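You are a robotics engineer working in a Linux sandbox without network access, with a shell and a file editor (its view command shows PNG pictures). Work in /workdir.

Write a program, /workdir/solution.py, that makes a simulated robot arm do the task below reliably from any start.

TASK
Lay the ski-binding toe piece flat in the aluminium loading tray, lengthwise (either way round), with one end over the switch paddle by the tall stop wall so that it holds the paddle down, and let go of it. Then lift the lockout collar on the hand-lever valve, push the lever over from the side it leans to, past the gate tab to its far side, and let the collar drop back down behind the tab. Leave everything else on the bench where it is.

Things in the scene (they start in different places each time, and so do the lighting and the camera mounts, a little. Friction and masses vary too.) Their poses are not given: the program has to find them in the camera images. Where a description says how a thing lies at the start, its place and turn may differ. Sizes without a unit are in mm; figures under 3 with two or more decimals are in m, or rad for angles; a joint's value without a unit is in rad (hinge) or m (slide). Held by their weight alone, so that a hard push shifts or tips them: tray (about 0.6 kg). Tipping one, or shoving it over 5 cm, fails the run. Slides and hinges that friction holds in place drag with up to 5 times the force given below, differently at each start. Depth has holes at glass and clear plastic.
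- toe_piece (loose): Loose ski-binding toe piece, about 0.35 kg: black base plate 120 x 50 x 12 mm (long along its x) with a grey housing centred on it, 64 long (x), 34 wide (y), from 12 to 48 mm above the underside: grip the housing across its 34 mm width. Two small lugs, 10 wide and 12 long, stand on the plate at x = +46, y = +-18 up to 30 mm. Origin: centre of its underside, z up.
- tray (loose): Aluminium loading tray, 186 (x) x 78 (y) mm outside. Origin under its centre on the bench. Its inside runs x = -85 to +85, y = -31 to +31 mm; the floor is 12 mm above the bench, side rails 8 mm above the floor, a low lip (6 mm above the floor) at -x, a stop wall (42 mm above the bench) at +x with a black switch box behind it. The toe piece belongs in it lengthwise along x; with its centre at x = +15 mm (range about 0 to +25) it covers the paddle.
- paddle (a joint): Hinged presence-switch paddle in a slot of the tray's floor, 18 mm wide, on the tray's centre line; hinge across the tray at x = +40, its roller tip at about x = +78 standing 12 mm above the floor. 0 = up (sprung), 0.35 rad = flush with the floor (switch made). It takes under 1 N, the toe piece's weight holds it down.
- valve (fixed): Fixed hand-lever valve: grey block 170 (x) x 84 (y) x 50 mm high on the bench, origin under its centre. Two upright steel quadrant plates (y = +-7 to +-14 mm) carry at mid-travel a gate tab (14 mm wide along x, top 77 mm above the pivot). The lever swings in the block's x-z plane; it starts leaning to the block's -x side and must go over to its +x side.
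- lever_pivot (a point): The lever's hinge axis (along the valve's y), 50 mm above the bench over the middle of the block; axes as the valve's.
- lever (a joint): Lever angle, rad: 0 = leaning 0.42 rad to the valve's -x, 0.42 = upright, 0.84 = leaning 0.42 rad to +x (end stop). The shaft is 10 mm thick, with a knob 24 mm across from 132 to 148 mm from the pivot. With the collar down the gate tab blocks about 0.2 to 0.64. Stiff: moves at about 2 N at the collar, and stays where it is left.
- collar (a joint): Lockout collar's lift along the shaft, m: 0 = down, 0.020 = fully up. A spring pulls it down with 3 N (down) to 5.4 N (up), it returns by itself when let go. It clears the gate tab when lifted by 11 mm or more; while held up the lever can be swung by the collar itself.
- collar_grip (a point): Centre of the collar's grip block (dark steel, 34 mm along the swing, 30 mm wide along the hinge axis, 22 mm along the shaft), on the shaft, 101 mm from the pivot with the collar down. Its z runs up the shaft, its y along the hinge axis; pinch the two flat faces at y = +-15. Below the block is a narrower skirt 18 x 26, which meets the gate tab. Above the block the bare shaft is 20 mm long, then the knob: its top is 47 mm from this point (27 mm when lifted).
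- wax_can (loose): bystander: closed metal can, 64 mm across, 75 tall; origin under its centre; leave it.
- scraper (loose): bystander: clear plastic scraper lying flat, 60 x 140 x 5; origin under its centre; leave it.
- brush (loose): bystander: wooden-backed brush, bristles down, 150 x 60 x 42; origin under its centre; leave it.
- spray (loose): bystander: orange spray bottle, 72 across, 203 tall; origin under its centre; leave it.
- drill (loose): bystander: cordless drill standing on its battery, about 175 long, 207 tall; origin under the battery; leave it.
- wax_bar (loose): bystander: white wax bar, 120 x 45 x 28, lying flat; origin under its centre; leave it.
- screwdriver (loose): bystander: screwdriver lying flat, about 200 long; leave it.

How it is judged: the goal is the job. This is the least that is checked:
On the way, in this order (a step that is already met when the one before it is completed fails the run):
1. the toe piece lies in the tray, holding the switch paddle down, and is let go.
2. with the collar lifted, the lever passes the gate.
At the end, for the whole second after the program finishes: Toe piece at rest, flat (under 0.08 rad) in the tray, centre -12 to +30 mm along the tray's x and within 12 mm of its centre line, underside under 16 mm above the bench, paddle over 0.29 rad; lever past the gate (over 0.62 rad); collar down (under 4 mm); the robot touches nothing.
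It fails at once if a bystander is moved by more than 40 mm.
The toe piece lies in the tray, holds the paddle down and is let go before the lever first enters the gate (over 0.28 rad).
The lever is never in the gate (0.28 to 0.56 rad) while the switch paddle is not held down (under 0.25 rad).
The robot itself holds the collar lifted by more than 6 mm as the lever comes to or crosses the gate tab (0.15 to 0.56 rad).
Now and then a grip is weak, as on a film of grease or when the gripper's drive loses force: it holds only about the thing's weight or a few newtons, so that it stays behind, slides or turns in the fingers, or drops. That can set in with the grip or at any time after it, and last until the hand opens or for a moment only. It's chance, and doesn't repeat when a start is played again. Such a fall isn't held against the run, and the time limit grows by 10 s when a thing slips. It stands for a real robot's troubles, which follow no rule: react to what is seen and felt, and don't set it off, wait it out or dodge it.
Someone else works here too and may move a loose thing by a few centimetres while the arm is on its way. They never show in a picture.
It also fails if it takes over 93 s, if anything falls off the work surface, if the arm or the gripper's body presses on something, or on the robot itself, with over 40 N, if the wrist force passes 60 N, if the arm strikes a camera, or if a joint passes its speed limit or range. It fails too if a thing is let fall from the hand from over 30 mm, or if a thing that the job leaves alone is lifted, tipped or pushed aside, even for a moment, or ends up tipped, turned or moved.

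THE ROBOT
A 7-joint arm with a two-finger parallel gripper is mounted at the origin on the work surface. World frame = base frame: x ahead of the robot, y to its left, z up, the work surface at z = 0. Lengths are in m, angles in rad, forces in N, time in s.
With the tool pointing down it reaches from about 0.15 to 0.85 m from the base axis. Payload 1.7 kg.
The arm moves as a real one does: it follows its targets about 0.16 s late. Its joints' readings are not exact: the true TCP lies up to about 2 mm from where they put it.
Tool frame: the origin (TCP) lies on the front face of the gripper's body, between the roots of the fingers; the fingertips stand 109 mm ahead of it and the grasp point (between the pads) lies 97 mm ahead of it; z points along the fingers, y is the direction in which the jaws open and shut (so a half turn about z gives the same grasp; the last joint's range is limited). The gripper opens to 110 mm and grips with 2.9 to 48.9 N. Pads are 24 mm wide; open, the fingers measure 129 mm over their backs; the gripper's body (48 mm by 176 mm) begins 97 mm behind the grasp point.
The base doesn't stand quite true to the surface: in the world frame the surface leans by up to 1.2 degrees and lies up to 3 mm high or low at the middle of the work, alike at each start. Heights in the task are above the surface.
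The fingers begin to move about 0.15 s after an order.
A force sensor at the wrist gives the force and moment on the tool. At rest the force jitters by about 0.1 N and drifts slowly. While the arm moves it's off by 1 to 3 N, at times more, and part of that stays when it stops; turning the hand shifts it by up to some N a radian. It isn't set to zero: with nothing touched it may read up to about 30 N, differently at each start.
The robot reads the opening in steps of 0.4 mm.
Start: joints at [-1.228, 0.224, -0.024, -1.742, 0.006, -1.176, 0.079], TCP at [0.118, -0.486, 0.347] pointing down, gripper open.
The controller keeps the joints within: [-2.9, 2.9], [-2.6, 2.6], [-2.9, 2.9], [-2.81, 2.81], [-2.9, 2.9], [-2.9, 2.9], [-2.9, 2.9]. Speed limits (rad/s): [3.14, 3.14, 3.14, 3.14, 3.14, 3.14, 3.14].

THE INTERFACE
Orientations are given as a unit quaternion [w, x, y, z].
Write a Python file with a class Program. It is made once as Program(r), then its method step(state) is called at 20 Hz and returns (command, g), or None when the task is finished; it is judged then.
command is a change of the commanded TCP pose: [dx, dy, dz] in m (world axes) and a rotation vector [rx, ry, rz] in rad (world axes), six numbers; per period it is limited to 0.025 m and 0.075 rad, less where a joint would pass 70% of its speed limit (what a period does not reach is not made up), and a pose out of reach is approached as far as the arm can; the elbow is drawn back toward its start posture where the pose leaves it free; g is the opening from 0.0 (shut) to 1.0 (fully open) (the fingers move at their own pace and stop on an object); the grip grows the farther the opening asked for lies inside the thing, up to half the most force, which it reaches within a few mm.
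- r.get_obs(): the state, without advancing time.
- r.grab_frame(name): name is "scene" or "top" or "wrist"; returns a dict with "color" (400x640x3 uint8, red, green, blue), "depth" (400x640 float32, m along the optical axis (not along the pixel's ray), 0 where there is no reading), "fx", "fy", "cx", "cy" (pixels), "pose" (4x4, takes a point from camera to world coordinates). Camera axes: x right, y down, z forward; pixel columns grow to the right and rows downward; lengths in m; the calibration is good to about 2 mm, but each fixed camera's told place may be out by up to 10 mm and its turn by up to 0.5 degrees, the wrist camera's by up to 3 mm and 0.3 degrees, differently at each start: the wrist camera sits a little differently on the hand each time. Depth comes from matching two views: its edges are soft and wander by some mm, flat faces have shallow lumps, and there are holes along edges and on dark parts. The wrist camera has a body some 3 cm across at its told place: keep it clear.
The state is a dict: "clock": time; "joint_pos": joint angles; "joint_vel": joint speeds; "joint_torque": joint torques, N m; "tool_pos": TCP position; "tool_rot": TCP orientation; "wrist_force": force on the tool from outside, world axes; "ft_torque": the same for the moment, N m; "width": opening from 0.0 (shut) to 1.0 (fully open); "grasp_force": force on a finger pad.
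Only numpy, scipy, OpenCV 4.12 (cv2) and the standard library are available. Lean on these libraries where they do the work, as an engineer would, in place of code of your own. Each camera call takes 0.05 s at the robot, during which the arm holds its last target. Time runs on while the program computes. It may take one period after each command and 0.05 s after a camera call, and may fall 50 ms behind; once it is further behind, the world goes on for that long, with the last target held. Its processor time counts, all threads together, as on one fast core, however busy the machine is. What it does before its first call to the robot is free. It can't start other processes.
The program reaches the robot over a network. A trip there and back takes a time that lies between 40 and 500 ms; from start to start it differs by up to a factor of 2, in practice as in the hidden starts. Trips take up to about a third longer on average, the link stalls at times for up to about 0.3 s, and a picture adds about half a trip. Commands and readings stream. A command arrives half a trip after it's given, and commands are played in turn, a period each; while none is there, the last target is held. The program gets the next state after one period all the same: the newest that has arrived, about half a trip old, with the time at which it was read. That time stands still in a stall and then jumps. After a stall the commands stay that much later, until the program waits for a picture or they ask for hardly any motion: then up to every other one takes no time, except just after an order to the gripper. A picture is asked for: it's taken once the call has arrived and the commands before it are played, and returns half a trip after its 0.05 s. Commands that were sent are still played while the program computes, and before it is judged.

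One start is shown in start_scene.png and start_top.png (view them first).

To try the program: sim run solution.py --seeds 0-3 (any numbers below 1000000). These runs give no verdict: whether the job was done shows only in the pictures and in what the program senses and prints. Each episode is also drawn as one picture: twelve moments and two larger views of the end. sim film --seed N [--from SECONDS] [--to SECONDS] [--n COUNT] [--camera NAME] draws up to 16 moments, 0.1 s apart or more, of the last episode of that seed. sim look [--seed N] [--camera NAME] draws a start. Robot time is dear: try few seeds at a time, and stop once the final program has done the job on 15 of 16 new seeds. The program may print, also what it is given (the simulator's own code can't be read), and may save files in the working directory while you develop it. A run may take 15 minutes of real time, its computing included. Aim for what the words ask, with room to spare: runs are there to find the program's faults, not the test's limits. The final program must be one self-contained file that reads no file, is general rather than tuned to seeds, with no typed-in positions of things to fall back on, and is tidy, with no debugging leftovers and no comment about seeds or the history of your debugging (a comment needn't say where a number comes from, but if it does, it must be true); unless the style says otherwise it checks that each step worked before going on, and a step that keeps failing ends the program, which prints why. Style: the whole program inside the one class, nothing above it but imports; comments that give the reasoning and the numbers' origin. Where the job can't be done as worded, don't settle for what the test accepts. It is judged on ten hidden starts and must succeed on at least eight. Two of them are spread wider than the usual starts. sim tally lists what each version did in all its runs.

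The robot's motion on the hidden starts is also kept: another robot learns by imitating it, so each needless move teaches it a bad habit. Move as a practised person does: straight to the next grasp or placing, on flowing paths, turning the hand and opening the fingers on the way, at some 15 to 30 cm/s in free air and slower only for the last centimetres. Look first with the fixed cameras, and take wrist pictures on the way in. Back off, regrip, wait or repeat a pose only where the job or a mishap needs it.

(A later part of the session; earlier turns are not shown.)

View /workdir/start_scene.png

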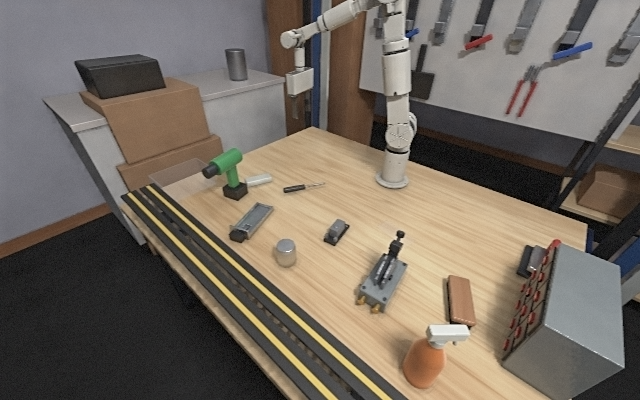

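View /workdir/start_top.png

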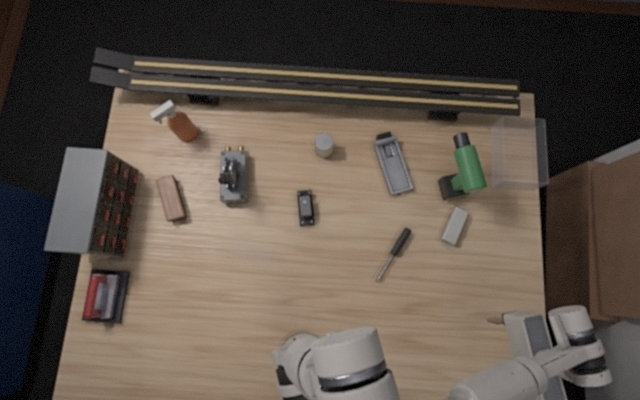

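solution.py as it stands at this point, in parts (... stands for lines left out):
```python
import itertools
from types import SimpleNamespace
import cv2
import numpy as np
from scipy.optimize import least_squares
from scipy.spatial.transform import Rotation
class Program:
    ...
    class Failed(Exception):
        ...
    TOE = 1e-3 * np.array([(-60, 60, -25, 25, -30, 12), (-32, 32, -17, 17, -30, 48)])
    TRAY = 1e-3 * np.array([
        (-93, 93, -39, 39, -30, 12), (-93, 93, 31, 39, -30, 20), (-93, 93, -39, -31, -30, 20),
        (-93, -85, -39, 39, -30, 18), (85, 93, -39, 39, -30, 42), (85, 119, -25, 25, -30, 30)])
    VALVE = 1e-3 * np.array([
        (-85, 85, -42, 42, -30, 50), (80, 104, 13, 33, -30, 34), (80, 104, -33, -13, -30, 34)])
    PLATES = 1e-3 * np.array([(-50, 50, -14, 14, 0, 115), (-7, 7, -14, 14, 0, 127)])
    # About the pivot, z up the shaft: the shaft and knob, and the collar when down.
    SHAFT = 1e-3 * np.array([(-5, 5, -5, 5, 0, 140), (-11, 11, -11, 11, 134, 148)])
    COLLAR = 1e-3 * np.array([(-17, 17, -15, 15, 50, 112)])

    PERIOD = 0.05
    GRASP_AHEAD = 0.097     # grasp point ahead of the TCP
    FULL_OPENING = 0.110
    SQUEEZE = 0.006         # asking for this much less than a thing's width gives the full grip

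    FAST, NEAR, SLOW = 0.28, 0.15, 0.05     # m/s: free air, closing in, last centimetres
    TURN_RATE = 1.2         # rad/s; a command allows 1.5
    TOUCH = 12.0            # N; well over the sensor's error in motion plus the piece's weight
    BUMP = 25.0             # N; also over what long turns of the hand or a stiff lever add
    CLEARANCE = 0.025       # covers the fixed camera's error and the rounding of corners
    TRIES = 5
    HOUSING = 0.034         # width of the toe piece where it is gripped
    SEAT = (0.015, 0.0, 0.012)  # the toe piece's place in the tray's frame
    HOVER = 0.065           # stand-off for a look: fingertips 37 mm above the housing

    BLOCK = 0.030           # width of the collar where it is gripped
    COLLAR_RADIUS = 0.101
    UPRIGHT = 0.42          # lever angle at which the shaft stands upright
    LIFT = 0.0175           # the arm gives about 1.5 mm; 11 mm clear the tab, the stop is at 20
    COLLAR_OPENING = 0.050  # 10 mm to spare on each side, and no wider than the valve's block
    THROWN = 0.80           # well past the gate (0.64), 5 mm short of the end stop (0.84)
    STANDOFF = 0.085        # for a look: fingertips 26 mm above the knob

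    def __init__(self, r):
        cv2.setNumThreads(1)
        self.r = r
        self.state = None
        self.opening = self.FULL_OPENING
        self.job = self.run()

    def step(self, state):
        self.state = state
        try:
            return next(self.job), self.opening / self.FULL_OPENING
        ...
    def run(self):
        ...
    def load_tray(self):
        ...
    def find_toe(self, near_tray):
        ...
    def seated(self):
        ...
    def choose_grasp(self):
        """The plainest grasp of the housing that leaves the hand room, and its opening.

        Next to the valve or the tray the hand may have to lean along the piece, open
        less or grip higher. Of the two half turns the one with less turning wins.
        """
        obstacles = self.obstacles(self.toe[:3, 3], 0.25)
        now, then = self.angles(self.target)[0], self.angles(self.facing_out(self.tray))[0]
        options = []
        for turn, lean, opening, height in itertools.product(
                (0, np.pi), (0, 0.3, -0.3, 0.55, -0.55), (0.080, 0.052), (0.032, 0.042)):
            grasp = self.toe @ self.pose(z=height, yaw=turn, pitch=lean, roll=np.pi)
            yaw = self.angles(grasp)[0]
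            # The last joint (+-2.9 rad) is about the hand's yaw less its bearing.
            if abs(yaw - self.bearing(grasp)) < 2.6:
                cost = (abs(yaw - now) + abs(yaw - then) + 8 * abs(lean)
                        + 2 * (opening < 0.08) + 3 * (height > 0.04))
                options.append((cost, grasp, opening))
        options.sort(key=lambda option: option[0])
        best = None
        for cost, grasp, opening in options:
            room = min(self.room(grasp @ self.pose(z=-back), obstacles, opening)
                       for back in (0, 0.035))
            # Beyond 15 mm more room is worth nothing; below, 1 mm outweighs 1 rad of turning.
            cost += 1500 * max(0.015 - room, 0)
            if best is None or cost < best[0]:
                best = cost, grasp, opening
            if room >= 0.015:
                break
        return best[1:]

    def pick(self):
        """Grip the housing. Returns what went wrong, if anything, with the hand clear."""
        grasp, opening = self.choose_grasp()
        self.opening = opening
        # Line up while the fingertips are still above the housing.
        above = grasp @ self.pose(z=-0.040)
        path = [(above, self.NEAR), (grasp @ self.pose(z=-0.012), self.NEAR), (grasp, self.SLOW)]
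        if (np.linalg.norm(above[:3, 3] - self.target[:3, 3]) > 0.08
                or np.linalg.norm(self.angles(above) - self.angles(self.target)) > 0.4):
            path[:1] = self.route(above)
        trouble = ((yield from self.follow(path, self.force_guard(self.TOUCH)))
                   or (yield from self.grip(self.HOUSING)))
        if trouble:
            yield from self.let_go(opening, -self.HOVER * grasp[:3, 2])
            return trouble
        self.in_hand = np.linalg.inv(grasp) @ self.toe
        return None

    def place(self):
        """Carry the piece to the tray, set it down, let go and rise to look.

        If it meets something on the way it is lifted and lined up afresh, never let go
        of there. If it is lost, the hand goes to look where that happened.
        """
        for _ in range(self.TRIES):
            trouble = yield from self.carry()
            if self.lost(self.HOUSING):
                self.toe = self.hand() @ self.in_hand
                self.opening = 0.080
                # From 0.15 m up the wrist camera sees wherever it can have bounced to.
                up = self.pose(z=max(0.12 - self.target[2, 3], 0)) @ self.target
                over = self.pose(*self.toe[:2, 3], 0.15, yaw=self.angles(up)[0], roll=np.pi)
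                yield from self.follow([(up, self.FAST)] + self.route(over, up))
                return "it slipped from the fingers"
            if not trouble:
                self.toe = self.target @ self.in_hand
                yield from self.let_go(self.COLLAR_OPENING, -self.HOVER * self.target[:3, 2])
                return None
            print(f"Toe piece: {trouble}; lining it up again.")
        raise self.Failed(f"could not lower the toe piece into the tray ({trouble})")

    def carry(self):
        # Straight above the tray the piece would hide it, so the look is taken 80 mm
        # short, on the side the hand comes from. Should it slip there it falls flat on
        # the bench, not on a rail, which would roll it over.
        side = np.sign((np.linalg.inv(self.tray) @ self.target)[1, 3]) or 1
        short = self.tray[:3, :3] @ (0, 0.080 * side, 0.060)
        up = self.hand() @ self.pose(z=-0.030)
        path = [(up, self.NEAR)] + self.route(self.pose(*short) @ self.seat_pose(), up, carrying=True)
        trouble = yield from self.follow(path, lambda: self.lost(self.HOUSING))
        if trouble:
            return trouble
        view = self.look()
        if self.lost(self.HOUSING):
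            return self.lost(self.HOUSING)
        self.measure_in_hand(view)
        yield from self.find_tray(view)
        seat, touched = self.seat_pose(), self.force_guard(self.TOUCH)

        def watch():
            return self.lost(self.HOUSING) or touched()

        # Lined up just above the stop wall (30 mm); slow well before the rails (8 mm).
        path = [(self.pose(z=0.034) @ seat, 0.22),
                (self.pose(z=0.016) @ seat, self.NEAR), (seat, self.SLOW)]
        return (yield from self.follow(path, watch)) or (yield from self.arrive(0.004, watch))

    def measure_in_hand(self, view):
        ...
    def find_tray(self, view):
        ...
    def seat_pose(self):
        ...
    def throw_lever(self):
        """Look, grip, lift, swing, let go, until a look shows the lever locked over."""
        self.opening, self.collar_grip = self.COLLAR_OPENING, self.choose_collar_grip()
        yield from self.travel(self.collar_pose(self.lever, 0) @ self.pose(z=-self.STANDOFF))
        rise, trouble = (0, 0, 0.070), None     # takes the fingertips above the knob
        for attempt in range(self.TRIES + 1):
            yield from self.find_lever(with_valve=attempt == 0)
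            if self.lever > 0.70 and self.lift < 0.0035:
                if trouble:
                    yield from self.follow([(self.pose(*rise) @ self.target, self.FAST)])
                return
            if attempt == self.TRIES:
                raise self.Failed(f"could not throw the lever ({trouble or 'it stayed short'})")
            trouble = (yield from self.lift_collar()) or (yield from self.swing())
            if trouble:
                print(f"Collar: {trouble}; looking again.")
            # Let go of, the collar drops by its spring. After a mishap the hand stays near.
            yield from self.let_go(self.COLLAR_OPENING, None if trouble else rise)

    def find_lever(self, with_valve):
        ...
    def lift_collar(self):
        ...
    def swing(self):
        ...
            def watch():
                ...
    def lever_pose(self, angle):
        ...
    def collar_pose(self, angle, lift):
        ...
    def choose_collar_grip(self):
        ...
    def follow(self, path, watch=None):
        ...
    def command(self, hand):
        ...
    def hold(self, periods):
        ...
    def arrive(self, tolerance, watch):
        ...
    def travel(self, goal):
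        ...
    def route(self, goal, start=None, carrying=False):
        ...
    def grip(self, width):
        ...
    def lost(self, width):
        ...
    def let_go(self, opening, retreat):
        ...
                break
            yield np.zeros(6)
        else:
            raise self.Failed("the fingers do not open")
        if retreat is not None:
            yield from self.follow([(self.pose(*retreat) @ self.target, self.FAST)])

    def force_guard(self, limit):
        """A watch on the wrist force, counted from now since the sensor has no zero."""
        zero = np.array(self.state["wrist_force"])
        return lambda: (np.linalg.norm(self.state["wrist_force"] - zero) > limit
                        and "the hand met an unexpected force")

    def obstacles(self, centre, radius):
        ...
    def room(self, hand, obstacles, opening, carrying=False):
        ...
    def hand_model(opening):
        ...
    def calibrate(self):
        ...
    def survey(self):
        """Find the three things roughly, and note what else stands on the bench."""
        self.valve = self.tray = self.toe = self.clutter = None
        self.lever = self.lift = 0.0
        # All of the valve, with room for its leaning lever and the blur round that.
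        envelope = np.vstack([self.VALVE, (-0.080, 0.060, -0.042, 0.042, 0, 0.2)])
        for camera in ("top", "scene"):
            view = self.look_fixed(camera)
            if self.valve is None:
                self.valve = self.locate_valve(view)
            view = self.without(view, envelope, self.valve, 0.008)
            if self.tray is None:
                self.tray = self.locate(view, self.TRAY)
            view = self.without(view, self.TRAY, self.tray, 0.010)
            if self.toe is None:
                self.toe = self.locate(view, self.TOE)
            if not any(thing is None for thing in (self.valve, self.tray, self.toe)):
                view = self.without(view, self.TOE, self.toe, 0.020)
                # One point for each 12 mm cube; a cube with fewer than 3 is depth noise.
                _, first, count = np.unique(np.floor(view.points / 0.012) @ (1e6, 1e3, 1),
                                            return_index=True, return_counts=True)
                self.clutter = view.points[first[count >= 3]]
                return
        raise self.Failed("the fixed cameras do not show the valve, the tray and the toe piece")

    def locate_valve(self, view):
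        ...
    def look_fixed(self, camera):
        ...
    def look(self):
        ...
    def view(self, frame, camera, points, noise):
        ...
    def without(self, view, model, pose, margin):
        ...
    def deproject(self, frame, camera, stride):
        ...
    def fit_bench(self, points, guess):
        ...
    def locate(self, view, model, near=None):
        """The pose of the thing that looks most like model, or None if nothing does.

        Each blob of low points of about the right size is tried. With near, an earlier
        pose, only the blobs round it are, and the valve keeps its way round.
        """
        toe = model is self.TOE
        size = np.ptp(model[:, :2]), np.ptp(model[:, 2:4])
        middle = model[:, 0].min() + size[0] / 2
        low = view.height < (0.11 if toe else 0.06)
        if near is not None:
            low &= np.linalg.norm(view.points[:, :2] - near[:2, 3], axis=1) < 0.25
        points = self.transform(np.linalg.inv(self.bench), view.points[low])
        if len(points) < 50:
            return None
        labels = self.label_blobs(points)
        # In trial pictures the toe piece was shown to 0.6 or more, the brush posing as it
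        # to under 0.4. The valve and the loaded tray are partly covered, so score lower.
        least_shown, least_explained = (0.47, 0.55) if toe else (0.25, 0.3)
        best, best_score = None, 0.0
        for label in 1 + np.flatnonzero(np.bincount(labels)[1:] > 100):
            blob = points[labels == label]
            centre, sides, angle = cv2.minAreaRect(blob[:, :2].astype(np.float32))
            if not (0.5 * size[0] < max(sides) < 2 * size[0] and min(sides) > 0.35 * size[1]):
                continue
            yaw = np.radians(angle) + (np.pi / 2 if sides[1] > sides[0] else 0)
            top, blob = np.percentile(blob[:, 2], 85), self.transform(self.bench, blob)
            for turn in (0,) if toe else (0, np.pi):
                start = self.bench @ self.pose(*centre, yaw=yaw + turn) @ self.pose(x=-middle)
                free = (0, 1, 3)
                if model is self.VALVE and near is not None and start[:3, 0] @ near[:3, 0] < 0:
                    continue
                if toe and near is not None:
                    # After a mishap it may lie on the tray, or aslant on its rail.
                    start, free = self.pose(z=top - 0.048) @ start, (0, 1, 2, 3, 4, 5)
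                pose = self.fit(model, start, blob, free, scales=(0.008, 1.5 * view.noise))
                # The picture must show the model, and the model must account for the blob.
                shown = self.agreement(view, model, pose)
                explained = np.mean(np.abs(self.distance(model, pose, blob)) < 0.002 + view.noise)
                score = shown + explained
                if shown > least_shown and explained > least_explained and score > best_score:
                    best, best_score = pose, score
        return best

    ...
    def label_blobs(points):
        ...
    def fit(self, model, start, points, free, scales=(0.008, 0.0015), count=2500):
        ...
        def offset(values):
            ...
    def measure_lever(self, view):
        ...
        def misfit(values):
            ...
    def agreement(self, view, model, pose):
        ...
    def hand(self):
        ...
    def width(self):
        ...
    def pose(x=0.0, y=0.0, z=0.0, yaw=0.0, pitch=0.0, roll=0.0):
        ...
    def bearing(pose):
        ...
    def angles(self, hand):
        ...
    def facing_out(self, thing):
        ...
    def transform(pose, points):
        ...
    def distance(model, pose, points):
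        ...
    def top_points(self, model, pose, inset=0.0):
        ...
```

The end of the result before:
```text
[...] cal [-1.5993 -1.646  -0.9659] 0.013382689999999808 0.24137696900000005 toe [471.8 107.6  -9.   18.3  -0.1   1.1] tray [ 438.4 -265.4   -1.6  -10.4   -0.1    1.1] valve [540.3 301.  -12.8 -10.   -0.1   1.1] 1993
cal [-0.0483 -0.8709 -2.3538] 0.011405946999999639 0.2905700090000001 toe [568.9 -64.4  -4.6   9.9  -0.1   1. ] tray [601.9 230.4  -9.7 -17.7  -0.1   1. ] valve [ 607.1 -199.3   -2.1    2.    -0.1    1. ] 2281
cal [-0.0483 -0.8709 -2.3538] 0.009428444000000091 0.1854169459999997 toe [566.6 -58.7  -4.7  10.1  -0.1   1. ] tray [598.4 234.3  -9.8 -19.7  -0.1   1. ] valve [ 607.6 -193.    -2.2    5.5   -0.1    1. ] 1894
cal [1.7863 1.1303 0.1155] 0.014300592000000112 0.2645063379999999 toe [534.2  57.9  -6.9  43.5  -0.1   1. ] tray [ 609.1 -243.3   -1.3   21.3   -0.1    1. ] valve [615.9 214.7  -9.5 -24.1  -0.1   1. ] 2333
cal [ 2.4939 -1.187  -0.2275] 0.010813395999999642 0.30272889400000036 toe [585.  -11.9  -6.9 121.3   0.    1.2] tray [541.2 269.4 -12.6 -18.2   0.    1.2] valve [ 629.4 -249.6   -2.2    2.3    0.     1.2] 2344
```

```bash
cd /workdir; python3 - <<'E'
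exec(open('ed.py').read())
between("        # In trial pictures","        best, best_score = None",'''        # In trial pictures the toe piece and the tray were shown to over 0.5 and other
        # things posing as them to under 0.4. The valve's block lies partly under its
        # lever, and the tray's blob may include the piece, so less is asked there.
        least_shown = 0.3 if model is self.VALVE else 0.45
        least_explained = 0.55 if toe else 0.3
''')
rep("COLLAR_OPENING = 0.050  # 10 mm to spare on each side, and no wider than the valve's block\n    ","")
s=s.replace("self.COLLAR_OPENING","self.NARROW")
rep("    SQUEEZE = 0.006 ","    WIDE = 0.080            # opening for a toe piece that may yet be moved a little\n    NARROW = 0.050          # opening that frees the piece or the collar and fits tight places\n    SQUEEZE = 0.006 ")
rep("(0.080, 0.052)","(self.WIDE, self.NARROW)")
rep("2 * (opening < 0.08)","2 * (opening < self.WIDE)")
rep("self.opening = 0.080","self.opening = self.WIDE")
rep("def force_guard(self, limit)","def force_guard(self, limit)")
rep('''        self.state = None
''','''        self.state = None
        self.target = None                          # the hand's pose as last commanded
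        self.mount = self.true_mount = None         # wrist camera in the hand: told, corrected
        self.bench = self.clutter = None            # the bench's frame; points on the bystanders
        self.toe = self.tray = self.valve = None    # the things' poses as last seen
        self.lever = self.lift = 0.0                # lever angle and collar lift as last seen
        self.in_hand = self.collar_grip = self.free_force = None
''')
rep('''        self.valve = self.tray = self.toe = self.clutter = None
        self.lever = self.lift = 0.0
''','')
rep('''        grasp, opening = self.choose_grasp()
        self.opening = opening
''','''        grasp, opening = self.choose_grasp()
        self.opening = opening      # the fingers get there on the way down
''')
rep('''    def carry(self):
''','''    def carry(self):
        """Lift, look at the tray on the way in, lower. Returns what went wrong, if anything."""
''')
save()
E
cat solution.py; awk 'length>110' solution.py
```

```text
import itertools
from types import SimpleNamespace

import cv2
import numpy as np
from scipy.optimize import least_squares
from scipy.spatial.transform import Rotation


class Program:
    """Loads the toe piece into the tray, then throws the valve's lever.

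    The job is one generator, which step() advances by a command each period.
    Things are found by fitting box models to depth points: roughly with a fixed
    camera, then finely with the wrist camera on the way in.

    Poses are 4x4 matrices in the world frame. The "hand" frame is the tool frame
    moved to the grasp point. A model is a list of boxes (x0, x1, y0, y1, z0, z1).
    """

    class Failed(Exception):
        """A step kept failing; the message says why."""

    # Models, in mm, from the task's description. The switch box, the valve's two
    # pipe fittings and the outline of its plates were measured in wrist pictures.
    # Undersides are never seen, so they are sunk to where no point can match them.
    TOE = 1e-3 * np.array([(-60, 60, -25, 25, -30, 12), (-32, 32, -17, 17, -30, 48)])
    TRAY = 1e-3 * np.array([
        (-93, 93, -39, 39, -30, 12), (-93, 93, 31, 39, -30, 20), (-93, 93, -39, -31, -30, 20),
        (-93, -85, -39, 39, -30, 18), (85, 93, -39, 39, -30, 42), (85, 119, -25, 25, -30, 30)])
    VALVE = 1e-3 * np.array([
        (-85, 85, -42, 42, -30, 50), (80, 104, 13, 33, -30, 34), (80, 104, -33, -13, -30, 34)])
    PLATES = 1e-3 * np.array([(-50, 50, -14, 14, 0, 115), (-7, 7, -14, 14, 0, 127)])
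    # About the pivot, z up the shaft: the shaft and knob, and the collar when down.
    SHAFT = 1e-3 * np.array([(-5, 5, -5, 5, 0, 140), (-11, 11, -11, 11, 134, 148)])
    COLLAR = 1e-3 * np.array([(-17, 17, -15, 15, 50, 112)])

    PERIOD = 0.05
    GRASP_AHEAD = 0.097     # grasp point ahead of the TCP
    FULL_OPENING = 0.110
    WIDE = 0.080            # opening for a toe piece that may yet be moved a little
    NARROW = 0.050          # opening that frees the piece or the collar and fits tight places
    SQUEEZE = 0.006         # asking for this much less than a thing's width gives the full grip

    FAST, NEAR, SLOW = 0.28, 0.15, 0.05     # m/s: free air, closing in, last centimetres
    TURN_RATE = 1.2         # rad/s; a command allows 1.5
    TOUCH = 12.0            # N; well over the sensor's error in motion plus the piece's weight
    BUMP = 25.0             # N; also over what long turns of the hand or a stiff lever add
    CLEARANCE = 0.025       # covers the fixed camera's error and the rounding of corners
    TRIES = 5

    HOUSING = 0.034         # width of the toe piece where it is gripped
    SEAT = (0.015, 0.0, 0.012)  # the toe piece's place in the tray's frame
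    HOVER = 0.065           # stand-off for a look: fingertips 37 mm above the housing

    BLOCK = 0.030           # width of the collar where it is gripped
    COLLAR_RADIUS = 0.101
    UPRIGHT = 0.42          # lever angle at which the shaft stands upright
    LIFT = 0.0175           # the arm gives about 1.5 mm; 11 mm clear the tab, the stop is at 20
    THROWN = 0.80           # well past the gate (0.64), 5 mm short of the end stop (0.84)
    STANDOFF = 0.085        # for a look: fingertips 26 mm above the knob

    def __init__(self, r):
        cv2.setNumThreads(1)
        self.r = r
        self.state = None
        self.target = None                          # the hand's pose as last commanded
        self.mount = self.true_mount = None         # wrist camera in the hand: told, corrected
        self.bench = self.clutter = None            # the bench's frame; points on the bystanders
        self.toe = self.tray = self.valve = None    # the things' poses as last seen
        self.lever = self.lift = 0.0                # lever angle and collar lift as last seen
        self.in_hand = self.collar_grip = self.free_force = None
        self.opening = self.FULL_OPENING
        self.job = self.run()

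    def step(self, state):
        self.state = state
        try:
            return next(self.job), self.opening / self.FULL_OPENING
        except StopIteration:
            print("Done: toe piece seated, lever over, collar down.")
        except self.Failed as why:
            print(f"Stopped: {why}.")
        return None

    # ------------------------------------------------------------------ the job

    def run(self):
        self.target = self.hand()
        self.calibrate()
        self.survey()
        yield from self.load_tray()
        yield from self.throw_lever()

    def load_tray(self):
        """Look, pick, place, until a look shows the piece seated."""
        grasp, self.opening = self.choose_grasp()
        yield from self.travel(grasp @ self.pose(z=-self.HOVER))
        trouble = None
        for attempt in range(self.TRIES + 1):
            yield from self.find_toe(near_tray=attempt > 0)
            if self.seated():
                return
            if attempt == self.TRIES:
                raise self.Failed(f"could not seat the toe piece ({trouble or 'it lay askew'})")
            trouble = (yield from self.pick()) or (yield from self.place())
            if trouble:
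                print(f"Toe piece: {trouble}; looking again.")

    def find_toe(self, near_tray):
        """Update the piece's pose by a wrist picture, from higher up if need be."""
        for rise in (0.0, 0.10, 0.08):
            if rise:
                yield from self.follow([(self.pose(z=rise) @ self.target, self.FAST)])
            view = self.look()
            if near_tray:
                tray = self.locate(view, self.TRAY, near=self.tray)
                self.tray = self.tray if tray is None else tray
                view = self.without(view, self.TRAY, self.tray, 0.004)
                view = self.without(view, self.VALVE, self.valve, 0.012)
            toe = self.locate(view, self.TOE, near=self.toe)
            if toe is not None:
                self.toe = toe
                return
        raise self.Failed("the toe piece is not to be seen standing on its plate")

    def seated(self):
        """Flat on the tray's floor and far enough along to cover the paddle."""
        toe = np.linalg.inv(self.tray) @ self.toe
        x, y, z = toe[:3, 3]
        return (0.003 < x < 0.028 and abs(y) < 0.009 and z < 0.0155
                and toe[2, 2] > np.cos(0.05) and abs(toe[1, 0]) < 0.15)

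    def choose_grasp(self):
        """The plainest grasp of the housing that leaves the hand room, and its opening.

        Next to the valve or the tray the hand may have to lean along the piece, open
        less or grip higher. Of the two half turns the one with less turning wins.
        """
        obstacles = self.obstacles(self.toe[:3, 3], 0.25)
        now, then = self.angles(self.target)[0], self.angles(self.facing_out(self.tray))[0]
        options = []
        for turn, lean, opening, height in itertools.product(
                (0, np.pi), (0, 0.3, -0.3, 0.55, -0.55), (self.WIDE, self.NARROW), (0.032, 0.042)):
            grasp = self.toe @ self.pose(z=height, yaw=turn, pitch=lean, roll=np.pi)
            yaw = self.angles(grasp)[0]
            # The last joint (+-2.9 rad) is about the hand's yaw less its bearing.
            if abs(yaw - self.bearing(grasp)) < 2.6:
                cost = (abs(yaw - now) + abs(yaw - then) + 8 * abs(lean)
                        + 2 * (opening < self.WIDE) + 3 * (height > 0.04))
                options.append((cost, grasp, opening))
        options.sort(key=lambda option: option[0])
        best = None
        for cost, grasp, opening in options:
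            room = min(self.room(grasp @ self.pose(z=-back), obstacles, opening)
                       for back in (0, 0.035))
            # Beyond 15 mm more room is worth nothing; below, 1 mm outweighs 1 rad of turning.
            cost += 1500 * max(0.015 - room, 0)
            if best is None or cost < best[0]:
                best = cost, grasp, opening
            if room >= 0.015:
                break
        return best[1:]

    def pick(self):
        """Grip the housing. Returns what went wrong, if anything, with the hand clear."""
        grasp, opening = self.choose_grasp()
        self.opening = opening      # the fingers get there on the way down
        # Line up while the fingertips are still above the housing.
        above = grasp @ self.pose(z=-0.040)
        path = [(above, self.NEAR), (grasp @ self.pose(z=-0.012), self.NEAR), (grasp, self.SLOW)]
        if (np.linalg.norm(above[:3, 3] - self.target[:3, 3]) > 0.08
                or np.linalg.norm(self.angles(above) - self.angles(self.target)) > 0.4):
            path[:1] = self.route(above)
        trouble = ((yield from self.follow(path, self.force_guard(self.TOUCH)))
                   or (yield from self.grip(self.HOUSING)))
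        if trouble:
            yield from self.let_go(opening, -self.HOVER * grasp[:3, 2])
            return trouble
        self.in_hand = np.linalg.inv(grasp) @ self.toe
        return None

    def place(self):
        """Carry the piece to the tray, set it down, let go and rise to look.

        If it meets something on the way it is lifted and lined up afresh, never let go
        of there. If it is lost, the hand goes to look where that happened.
        """
        for _ in range(self.TRIES):
            trouble = yield from self.carry()
            if self.lost(self.HOUSING):
                self.toe = self.hand() @ self.in_hand
                self.opening = self.WIDE
                # From 0.15 m up the wrist camera sees wherever it can have bounced to.
                up = self.pose(z=max(0.12 - self.target[2, 3], 0)) @ self.target
                over = self.pose(*self.toe[:2, 3], 0.15, yaw=self.angles(up)[0], roll=np.pi)
                yield from self.follow([(up, self.FAST)] + self.route(over, up))
                return "it slipped from the fingers"
            if not trouble:
                self.toe = self.target @ self.in_hand
                yield from self.let_go(self.NARROW, -self.HOVER * self.target[:3, 2])
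                return None
            print(f"Toe piece: {trouble}; lining it up again.")
        raise self.Failed(f"could not lower the toe piece into the tray ({trouble})")

    def carry(self):
        """Lift, look at the tray on the way in, lower. Returns what went wrong, if anything."""
        # Straight above the tray the piece would hide it, so the look is taken 80 mm
        # short, on the side the hand comes from. Should it slip there it falls flat on
        # the bench, not on a rail, which would roll it over.
        side = np.sign((np.linalg.inv(self.tray) @ self.target)[1, 3]) or 1
        short = self.tray[:3, :3] @ (0, 0.080 * side, 0.060)
        up = self.hand() @ self.pose(z=-0.030)
        path = [(up, self.NEAR)] + self.route(self.pose(*short) @ self.seat_pose(), up, carrying=True)
        trouble = yield from self.follow(path, lambda: self.lost(self.HOUSING))
        if trouble:
            return trouble
        view = self.look()
        if self.lost(self.HOUSING):
            return self.lost(self.HOUSING)
        self.measure_in_hand(view)
        yield from self.find_tray(view)
        seat, touched = self.seat_pose(), self.force_guard(self.TOUCH)

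        def watch():
            return self.lost(self.HOUSING) or touched()

        # Lined up just above the stop wall (30 mm); slow well before the rails (8 mm).
        path = [(self.pose(z=0.034) @ seat, 0.22),
                (self.pose(z=0.016) @ seat, self.NEAR), (seat, self.SLOW)]
        return (yield from self.follow(path, watch)) or (yield from self.arrive(0.004, watch))

    def measure_in_hand(self, view):
        """How the piece really sits in the fingers: it may have slid or turned."""
        held = view.hand @ self.in_hand
        points = view.points[(view.height > 0.048)
                             & (self.distance(self.TOE, held, view.points) < 0.025)]
        if len(points) > 200:
            held = self.fit(self.TOE, held, points, free=(0, 1, 2, 3, 4, 5))
            if self.agreement(view, self.TOE, held) > 0.4:
                self.in_hand = np.linalg.inv(view.hand) @ held

    def find_tray(self, view):
        """Update the tray's pose, which someone may have changed since the survey."""
        for rise in (0.0, 0.08):
            if rise:
                yield from self.follow([(self.pose(z=rise) @ self.target, self.FAST)])
                view = self.look()
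            tray = self.locate(view, self.TRAY, near=self.tray)
            if tray is not None:
                self.tray = tray
                return
        raise self.Failed("the wrist camera does not find the tray")

    def seat_pose(self):
        """The hand's pose with the piece seated, the wrist turned as for the valve."""
        poses = [self.tray @ self.pose(*self.SEAT, yaw=turn) @ np.linalg.inv(self.in_hand)
                 for turn in (0, np.pi)]
        now, then = self.angles(self.target)[0], self.angles(self.facing_out(self.valve))[0]
        return min(poses, key=lambda p: abs(self.angles(p)[0] - now) + abs(self.angles(p)[0] - then))

    def throw_lever(self):
        """Look, grip, lift, swing, let go, until a look shows the lever locked over."""
        self.opening, self.collar_grip = self.NARROW, self.choose_collar_grip()
        yield from self.travel(self.collar_pose(self.lever, 0) @ self.pose(z=-self.STANDOFF))
        rise, trouble = (0, 0, 0.070), None     # takes the fingertips above the knob
        for attempt in range(self.TRIES + 1):
            yield from self.find_lever(with_valve=attempt == 0)
            if self.lever > 0.70 and self.lift < 0.0035:
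                if trouble:
                    yield from self.follow([(self.pose(*rise) @ self.target, self.FAST)])
                return
            if attempt == self.TRIES:
                raise self.Failed(f"could not throw the lever ({trouble or 'it stayed short'})")
            trouble = (yield from self.lift_collar()) or (yield from self.swing())
            if trouble:
                print(f"Collar: {trouble}; looking again.")
            # Let go of, the collar drops by its spring. After a mishap the hand stays near.
            yield from self.let_go(self.NARROW, None if trouble else rise)

    def find_lever(self, with_valve):
        """Update the lever's angle and the collar's lift, from farther off if need be."""
        for back in (0.0, 0.06):
            if back:
                yield from self.follow([(self.target @ self.pose(z=-back), self.NEAR)])
            view = self.look()
            if with_valve:
                valve = self.locate(view, self.VALVE, near=self.valve)
                if valve is None:
                    continue
                self.valve = valve
            if self.measure_lever(view):
                return
        raise self.Failed("the wrist camera does not find the valve and its lever")

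    def lift_collar(self):
        """Pinch the collar and draw it up the shaft. Returns what went wrong, if anything."""
< truncated lines 298-542 >
... thing in (self.valve, self.tray, self.toe)):
                view = self.without(view, self.TOE, self.toe, 0.020)
                # One point for each 12 mm cube; a cube with fewer than 3 is depth noise.
                _, first, count = np.unique(np.floor(view.points / 0.012) @ (1e6, 1e3, 1),
                                            return_index=True, return_counts=True)
                self.clutter = view.points[first[count >= 3]]
                return
        raise self.Failed("the fixed cameras do not show the valve, the tray and the toe piece")

    def locate_valve(self, view):
        """The block is much alike at both ends; it is the lever that leans to its -x."""
        valve = self.locate(view, self.VALVE)
        if valve is None:
            return None
        x, y, z = self.transform(np.linalg.inv(valve), view.points).T
        on = (z > 0.13) & (np.abs(x) < 0.075) & (np.abs(y) < 0.03)
        if on.sum() < 3:
            return None
        lean = np.median(np.arctan2(x[on], z[on] - 0.050))
        self.lever = np.clip(self.UPRIGHT - abs(lean), 0, 0.2)
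        return valve if lean < 0 else valve @ self.pose(yaw=np.pi)

    def look_fixed(self, camera):
        """A fixed camera's view, set right so that its bench is the wrist camera's."""
        frame = self.r.grab_frame(camera)
        points = self.deproject(frame, frame["pose"], 1).reshape(-1, 3)
        reach = np.linalg.norm(points[:, :2], axis=1)
        points = points[(reach > 0.2) & (reach < 0.9) & (points[:, 0] > 0) & (points[:, 2] < 0.3)]
        seen = self.fit_bench(points, self.bench)
        fix = np.eye(4)
        fix[:3, :3] = Rotation.align_vectors([self.bench[:3, 2]], [seen[:3, 2]])[0].as_matrix()
        fix[:3, 3] = frame["pose"][:3, 3] - fix[:3, :3] @ frame["pose"][:3, 3]
        fix[2, 3] -= (np.linalg.inv(self.bench) @ fix @ seen)[2, 3]
        points = self.transform(fix, points)
        points = points[np.linalg.norm(points[:, :2] - self.target[:2, 3], axis=1) > 0.13]
        # The fixed cameras' depth scatters by 2 mm, the wrist camera's by 1 mm.
        return self.view(frame, fix @ frame["pose"], points, noise=0.002)

    def look(self):
        """The wrist camera's view, without the fingers and their blurred outline."""
        frame = self.r.grab_frame("wrist")
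        self.state = self.r.get_obs()
        hand = frame["pose"] @ np.linalg.inv(self.mount)
        local = self.deproject(frame, self.true_mount, 2)
        # The fingers may be moving, so all of their travel up to the ordered opening counts.
        low, high = sorted((self.width(), max(self.opening, self.width())))
        x, y, z = np.abs(local[..., 0]), np.abs(local[..., 1]), local[..., 2]
        own = (z < -0.08) | ((x < 0.016) & (z < 0.014) & (y > low / 2 - 0.002) & (y < high / 2 + 0.013))
        own = cv2.dilate(own.astype(np.uint8), np.ones((5, 5))) > 0
        points = self.transform(hand, local[~own & np.isfinite(z)])
        self.bench = self.fit_bench(points, self.bench)
        view = self.view(frame, hand @ self.true_mount, points, noise=0.001)
        view.hand = hand
        return view

    def view(self, frame, camera, points, noise):
        """A picture together with those of its points that stand above the bench."""
        height = (points - self.bench[:3, 3]) @ self.bench[:3, 2]
        keep = (height > 0.004 + 1.5 * noise) & (height < 0.23)
        return SimpleNamespace(frame=frame, camera=camera, noise=noise,
                               points=points[keep], height=height[keep])

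    def without(self, view, model, pose, margin):
        """The view less the points that a known thing accounts for."""
        if pose is None:
            return view
        keep = self.distance(model, pose, view.points) > margin
        return SimpleNamespace(**{**vars(view), "points": view.points[keep], "height": view.height[keep]})

    def deproject(self, frame, camera, stride):
        """An image of points, NaN where there is no reading."""
        depth = frame["depth"][::stride, ::stride].astype(float)
        depth[depth <= 0] = np.nan
        v, u = stride * np.indices(depth.shape)
        rays = np.dstack([(u - frame["cx"]) / frame["fx"], (v - frame["cy"]) / frame["fy"], np.ones_like(depth)])
        return self.transform(camera, rays * depth[..., None])

    def fit_bench(self, points, guess):
        """A frame on the bench, from the points in an ever thinner layer round it."""
        points = points[::len(points) // 4000 + 1]
        rows = np.c_[points[:, :2], np.ones(len(points))]
        error = (points - guess[:3, 3]) @ guess[:3, 2]
        error -= np.median(error[np.abs(error) < 0.03])
        for layer in (0.008, 0.005, 0.004, 0.003):
            near = np.abs(error) < layer
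            plane = np.linalg.lstsq(rows[near], points[near, 2], rcond=None)[0]
            error = points[:, 2] - rows @ plane
        return self.pose(z=plane[2], pitch=-np.arctan(plane[0]), roll=np.arctan(plane[1]))

    def locate(self, view, model, near=None):
        """The pose of the thing that looks most like model, or None if nothing does.

        Each blob of low points of about the right size is tried. With near, an earlier
        pose, only the blobs round it are, and the valve keeps its way round.
        """
        toe = model is self.TOE
        size = np.ptp(model[:, :2]), np.ptp(model[:, 2:4])
        middle = model[:, 0].min() + size[0] / 2
        low = view.height < (0.11 if toe else 0.06)
        if near is not None:
            low &= np.linalg.norm(view.points[:, :2] - near[:2, 3], axis=1) < 0.25
        points = self.transform(np.linalg.inv(self.bench), view.points[low])
        if len(points) < 50:
            return None
        labels = self.label_blobs(points)
        # In trial pictures the toe piece and the tray were shown to over 0.5 and other
        # things posing as them to under 0.4. The valve's block lies partly under its
        # lever, and the tray's blob may include the piece, so less is asked there.
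        least_shown = 0.3 if model is self.VALVE else 0.45
        least_explained = 0.55 if toe else 0.3
        best, best_score = None, 0.0
        for label in 1 + np.flatnonzero(np.bincount(labels)[1:] > 100):
            blob = points[labels == label]
            centre, sides, angle = cv2.minAreaRect(blob[:, :2].astype(np.float32))
            if not (0.5 * size[0] < max(sides) < 2 * size[0] and min(sides) > 0.35 * size[1]):
                continue
            yaw = np.radians(angle) + (np.pi / 2 if sides[1] > sides[0] else 0)
            top, blob = np.percentile(blob[:, 2], 85), self.transform(self.bench, blob)
            for turn in (0,) if toe else (0, np.pi):
                start = self.bench @ self.pose(*centre, yaw=yaw + turn) @ self.pose(x=-middle)
                free = (0, 1, 3)
                if model is self.VALVE and near is not None and start[:3, 0] @ near[:3, 0] < 0:
                    continue
                if toe and near is not None:
                    # After a mishap it may lie on the tray, or aslant on its rail.
                    start, free = self.pose(z=top - 0.048) @ start, (0, 1, 2, 3, 4, 5)
                pose = self.fit(model, start, blob, free, scales=(0.008, 1.5 * view.noise))
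                # The picture must show the model, and the model must account for the blob.
                shown = self.agreement(view, model, pose)
                explained = np.mean(np.abs(self.distance(model, pose, blob)) < 0.002 + view.noise)
                score = shown + explained
                if shown > least_shown and explained > least_explained and score > best_score:
                    best, best_score = pose, score
        return best

    @staticmethod
    def label_blobs(points):
        """Number each point by its blob as seen from above on a 4 mm grid; 0 for strays.

        Blurred depth edges leave threads of points between things, so all that is
        thinner than 20 mm is cut away; each blob then takes back its own fringe.
        """
        cells = ((points[:, :2] - points[:, :2].min(0)) / 0.004).astype(int)
        filled = np.zeros(cells.max(0) + 1, np.uint8)
        filled[tuple(cells.T)] = 1
        solid = cv2.morphologyEx(cv2.dilate(filled, np.ones((2, 2))), cv2.MORPH_OPEN, np.ones((5, 5)))
        labels = cv2.connectedComponents(solid, ltype=cv2.CV_16U)[1]
        return cv2.dilate(labels, np.ones((5, 5)))[tuple(cells.T)]

    def fit(self, model, start, points, free, scales=(0.008, 0.0015), count=2500):
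        """Move model from start onto points, in the free ones of x, y, z, yaw, pitch, roll.

        The robust loss is first wide, to pull the model in, then as narrow as the noise.
        """
        points = points[np.random.default_rng(0).permutation(len(points))[:count]]
        points = self.transform(np.linalg.inv(start), points)
        unit = np.array([1, 1, 1, 20, 20, 20])[list(free)]   # 1 rad moves the rim by some 50 mm

        def offset(values):
            full = np.zeros(6)
            full[list(free)] = values * unit
            return self.pose(*full)

        values = np.zeros(len(free))
        for scale in scales:
            values = least_squares(lambda v: self.distance(model, offset(v), points), values,
                                   loss="cauchy", f_scale=scale, x_scale=0.01, ftol=1e-3, max_nfev=25).x
        return start @ offset(values)

    def measure_lever(self, view):
        """Fit the lever's angle and the collar's lift; False if they are not in view."""
        x, y, z = self.transform(np.linalg.inv(self.lever_pose(self.UPRIGHT)), view.points).T
        radius, angle = np.hypot(x, z), np.arctan2(x, z) + self.UPRIGHT
        # Outside the quadrant plates and the tab (77 mm) there is only the lever.
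        on = (np.abs(y) < 0.013) & (radius > 0.088) & (radius < 0.155) & (np.abs(angle - self.UPRIGHT) < 0.65)
        knob = on & (radius > 0.139)
        if knob.sum() < 30 or (on & ~knob).sum() < 30:
            return False
        points = view.points[on][::on.sum() // 800 + 1]

        def misfit(values):
            # The lift is counted from the knob, whose own shift along the shaft takes
            # up the few mm by which the arm's readings differ from pose to pose.
            angle, lift, shift = values
            lever = self.lever_pose(angle) @ self.pose(z=shift)
            return np.abs(np.minimum(self.distance(self.SHAFT, lever, points),
                                     self.distance(self.COLLAR, lever @ self.pose(z=lift), points)))

        # The blurred outline of the parts makes false minima, so a grid comes first.
        grid = itertools.product(np.median(angle[knob]) + np.arange(-0.1, 0.11, 0.025),
                                 np.arange(0, 0.021, 0.003), [np.percentile(radius[knob], 70) - 0.148])
        start = min(grid, key=lambda values: np.minimum(misfit(values), 0.003).sum())
        best = least_squares(misfit, start, loss="cauchy", f_scale=0.001, x_scale=(0.1, 0.01, 0.01), ftol=1e-3)
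        if np.median(best.fun) > 0.003:
            return False
        self.lever, self.lift, _ = best.x
        return True

    def agreement(self, view, model, pose):
        """The share of the model's top faces that the picture shows where they should be.

        Seeing past a face counts against the model; a face hidden by something far
        nearer the camera, such as the hand, does not count.
        """
        frame = view.frame
        points = self.top_points(model, pose, inset=3.5 * view.noise)   # edges are blurred
        x, y, z = self.transform(np.linalg.inv(view.camera), points).T
        u = np.round(frame["fx"] * x / z + frame["cx"]).astype(int)
        v = np.round(frame["fy"] * y / z + frame["cy"]).astype(int)
        inside = (u >= 0) & (u < frame["depth"].shape[1]) & (v >= 0) & (v < frame["depth"].shape[0])
        depth = frame["depth"][v[inside], u[inside]]
        error = (depth - z[inside])[depth > 0]
        error = error[error > -0.055]
        if len(error) < 0.25 * len(z):
            return 0.0
        tolerance = 0.001 + 2.5 * view.noise
        return np.mean(np.abs(error) < tolerance) - np.mean(error > 2 * tolerance)

    # ----------------------------------------------------------------- geometry

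    def hand(self):
        """The hand's pose by the newest readings."""
        tool = self.pose(*self.state["tool_pos"])
        tool[:3, :3] = Rotation.from_quat(self.state["tool_rot"], scalar_first=True).as_matrix()
        return tool @ self.pose(z=self.GRASP_AHEAD)

    def width(self):
        return self.state["width"] * self.FULL_OPENING

    @staticmethod
    def pose(x=0.0, y=0.0, z=0.0, yaw=0.0, pitch=0.0, roll=0.0):
        pose = np.eye(4)
        pose[:3, 3] = x, y, z
        if yaw or pitch or roll:
            pose[:3, :3] = Rotation.from_euler("ZYX", (yaw, pitch, roll)).as_matrix()
        return pose

    @staticmethod
    def bearing(pose):
        return np.arctan2(pose[1, 3], pose[0, 3])

    def angles(self, hand):
        """Yaw, pitch and roll from pointing down. Yaw is kept within a half turn of the
        hand's bearing, so that blending it never takes the last joint through its stop."""
        yaw, pitch, roll = Rotation.from_matrix(hand[:3, :3] * (1, -1, -1)).as_euler("ZYX")
        bearing = self.bearing(hand)
        return np.array([bearing + (yaw - bearing + np.pi) % (2 * np.pi) - np.pi, pitch, roll])

    def facing_out(self, thing):
        """The hand pointing down along a thing, with the camera away from the base."""
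        return thing @ self.pose(yaw=0 if thing[:2, 0] @ thing[:2, 3] > 0 else np.pi, roll=np.pi)

    @staticmethod
    def transform(pose, points):
        return points @ pose[:3, :3].T + pose[:3, 3]

    @staticmethod
    def distance(model, pose, points):
        """The signed distance of each point from the model's surface."""
        local = pose[:3, :3].T @ (points - pose[:3, 3]).T
        beyond = np.maximum(model[:, ::2, None] - local, local - model[:, 1::2, None])
        outside = np.sqrt((np.maximum(beyond, 0) ** 2).sum(1))
        return (outside + np.minimum(beyond.max(1), 0)).min(0)

    def top_points(self, model, pose, inset=0.0):
        """Points some 6 mm apart on the model's uncovered top faces, inset from the edges."""
        points = []
        for x0, x1, y0, y1, _, top in model:
            xs, ys = ((a + b) / 2 + max((b - a) / 2 - inset, 0) * np.linspace(-1, 1, int((b - a) / 0.006) + 1)
                      for a, b in ((x0, x1), (y0, y1)))
            points += itertools.product(xs, ys, [top])
        points = np.array(points)
        return self.transform(pose, points[self.distance(model, np.eye(4), points) > -1e-4])
        rays = np.dstack([(u - frame["cx"]) / frame["fx"], (v - frame["cy"]) / frame["fy"], np.ones_like(depth)])
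        best = least_squares(misfit, start, loss="cauchy", f_scale=0.001, x_scale=(0.1, 0.01, 0.01), ftol=1e-3)
```

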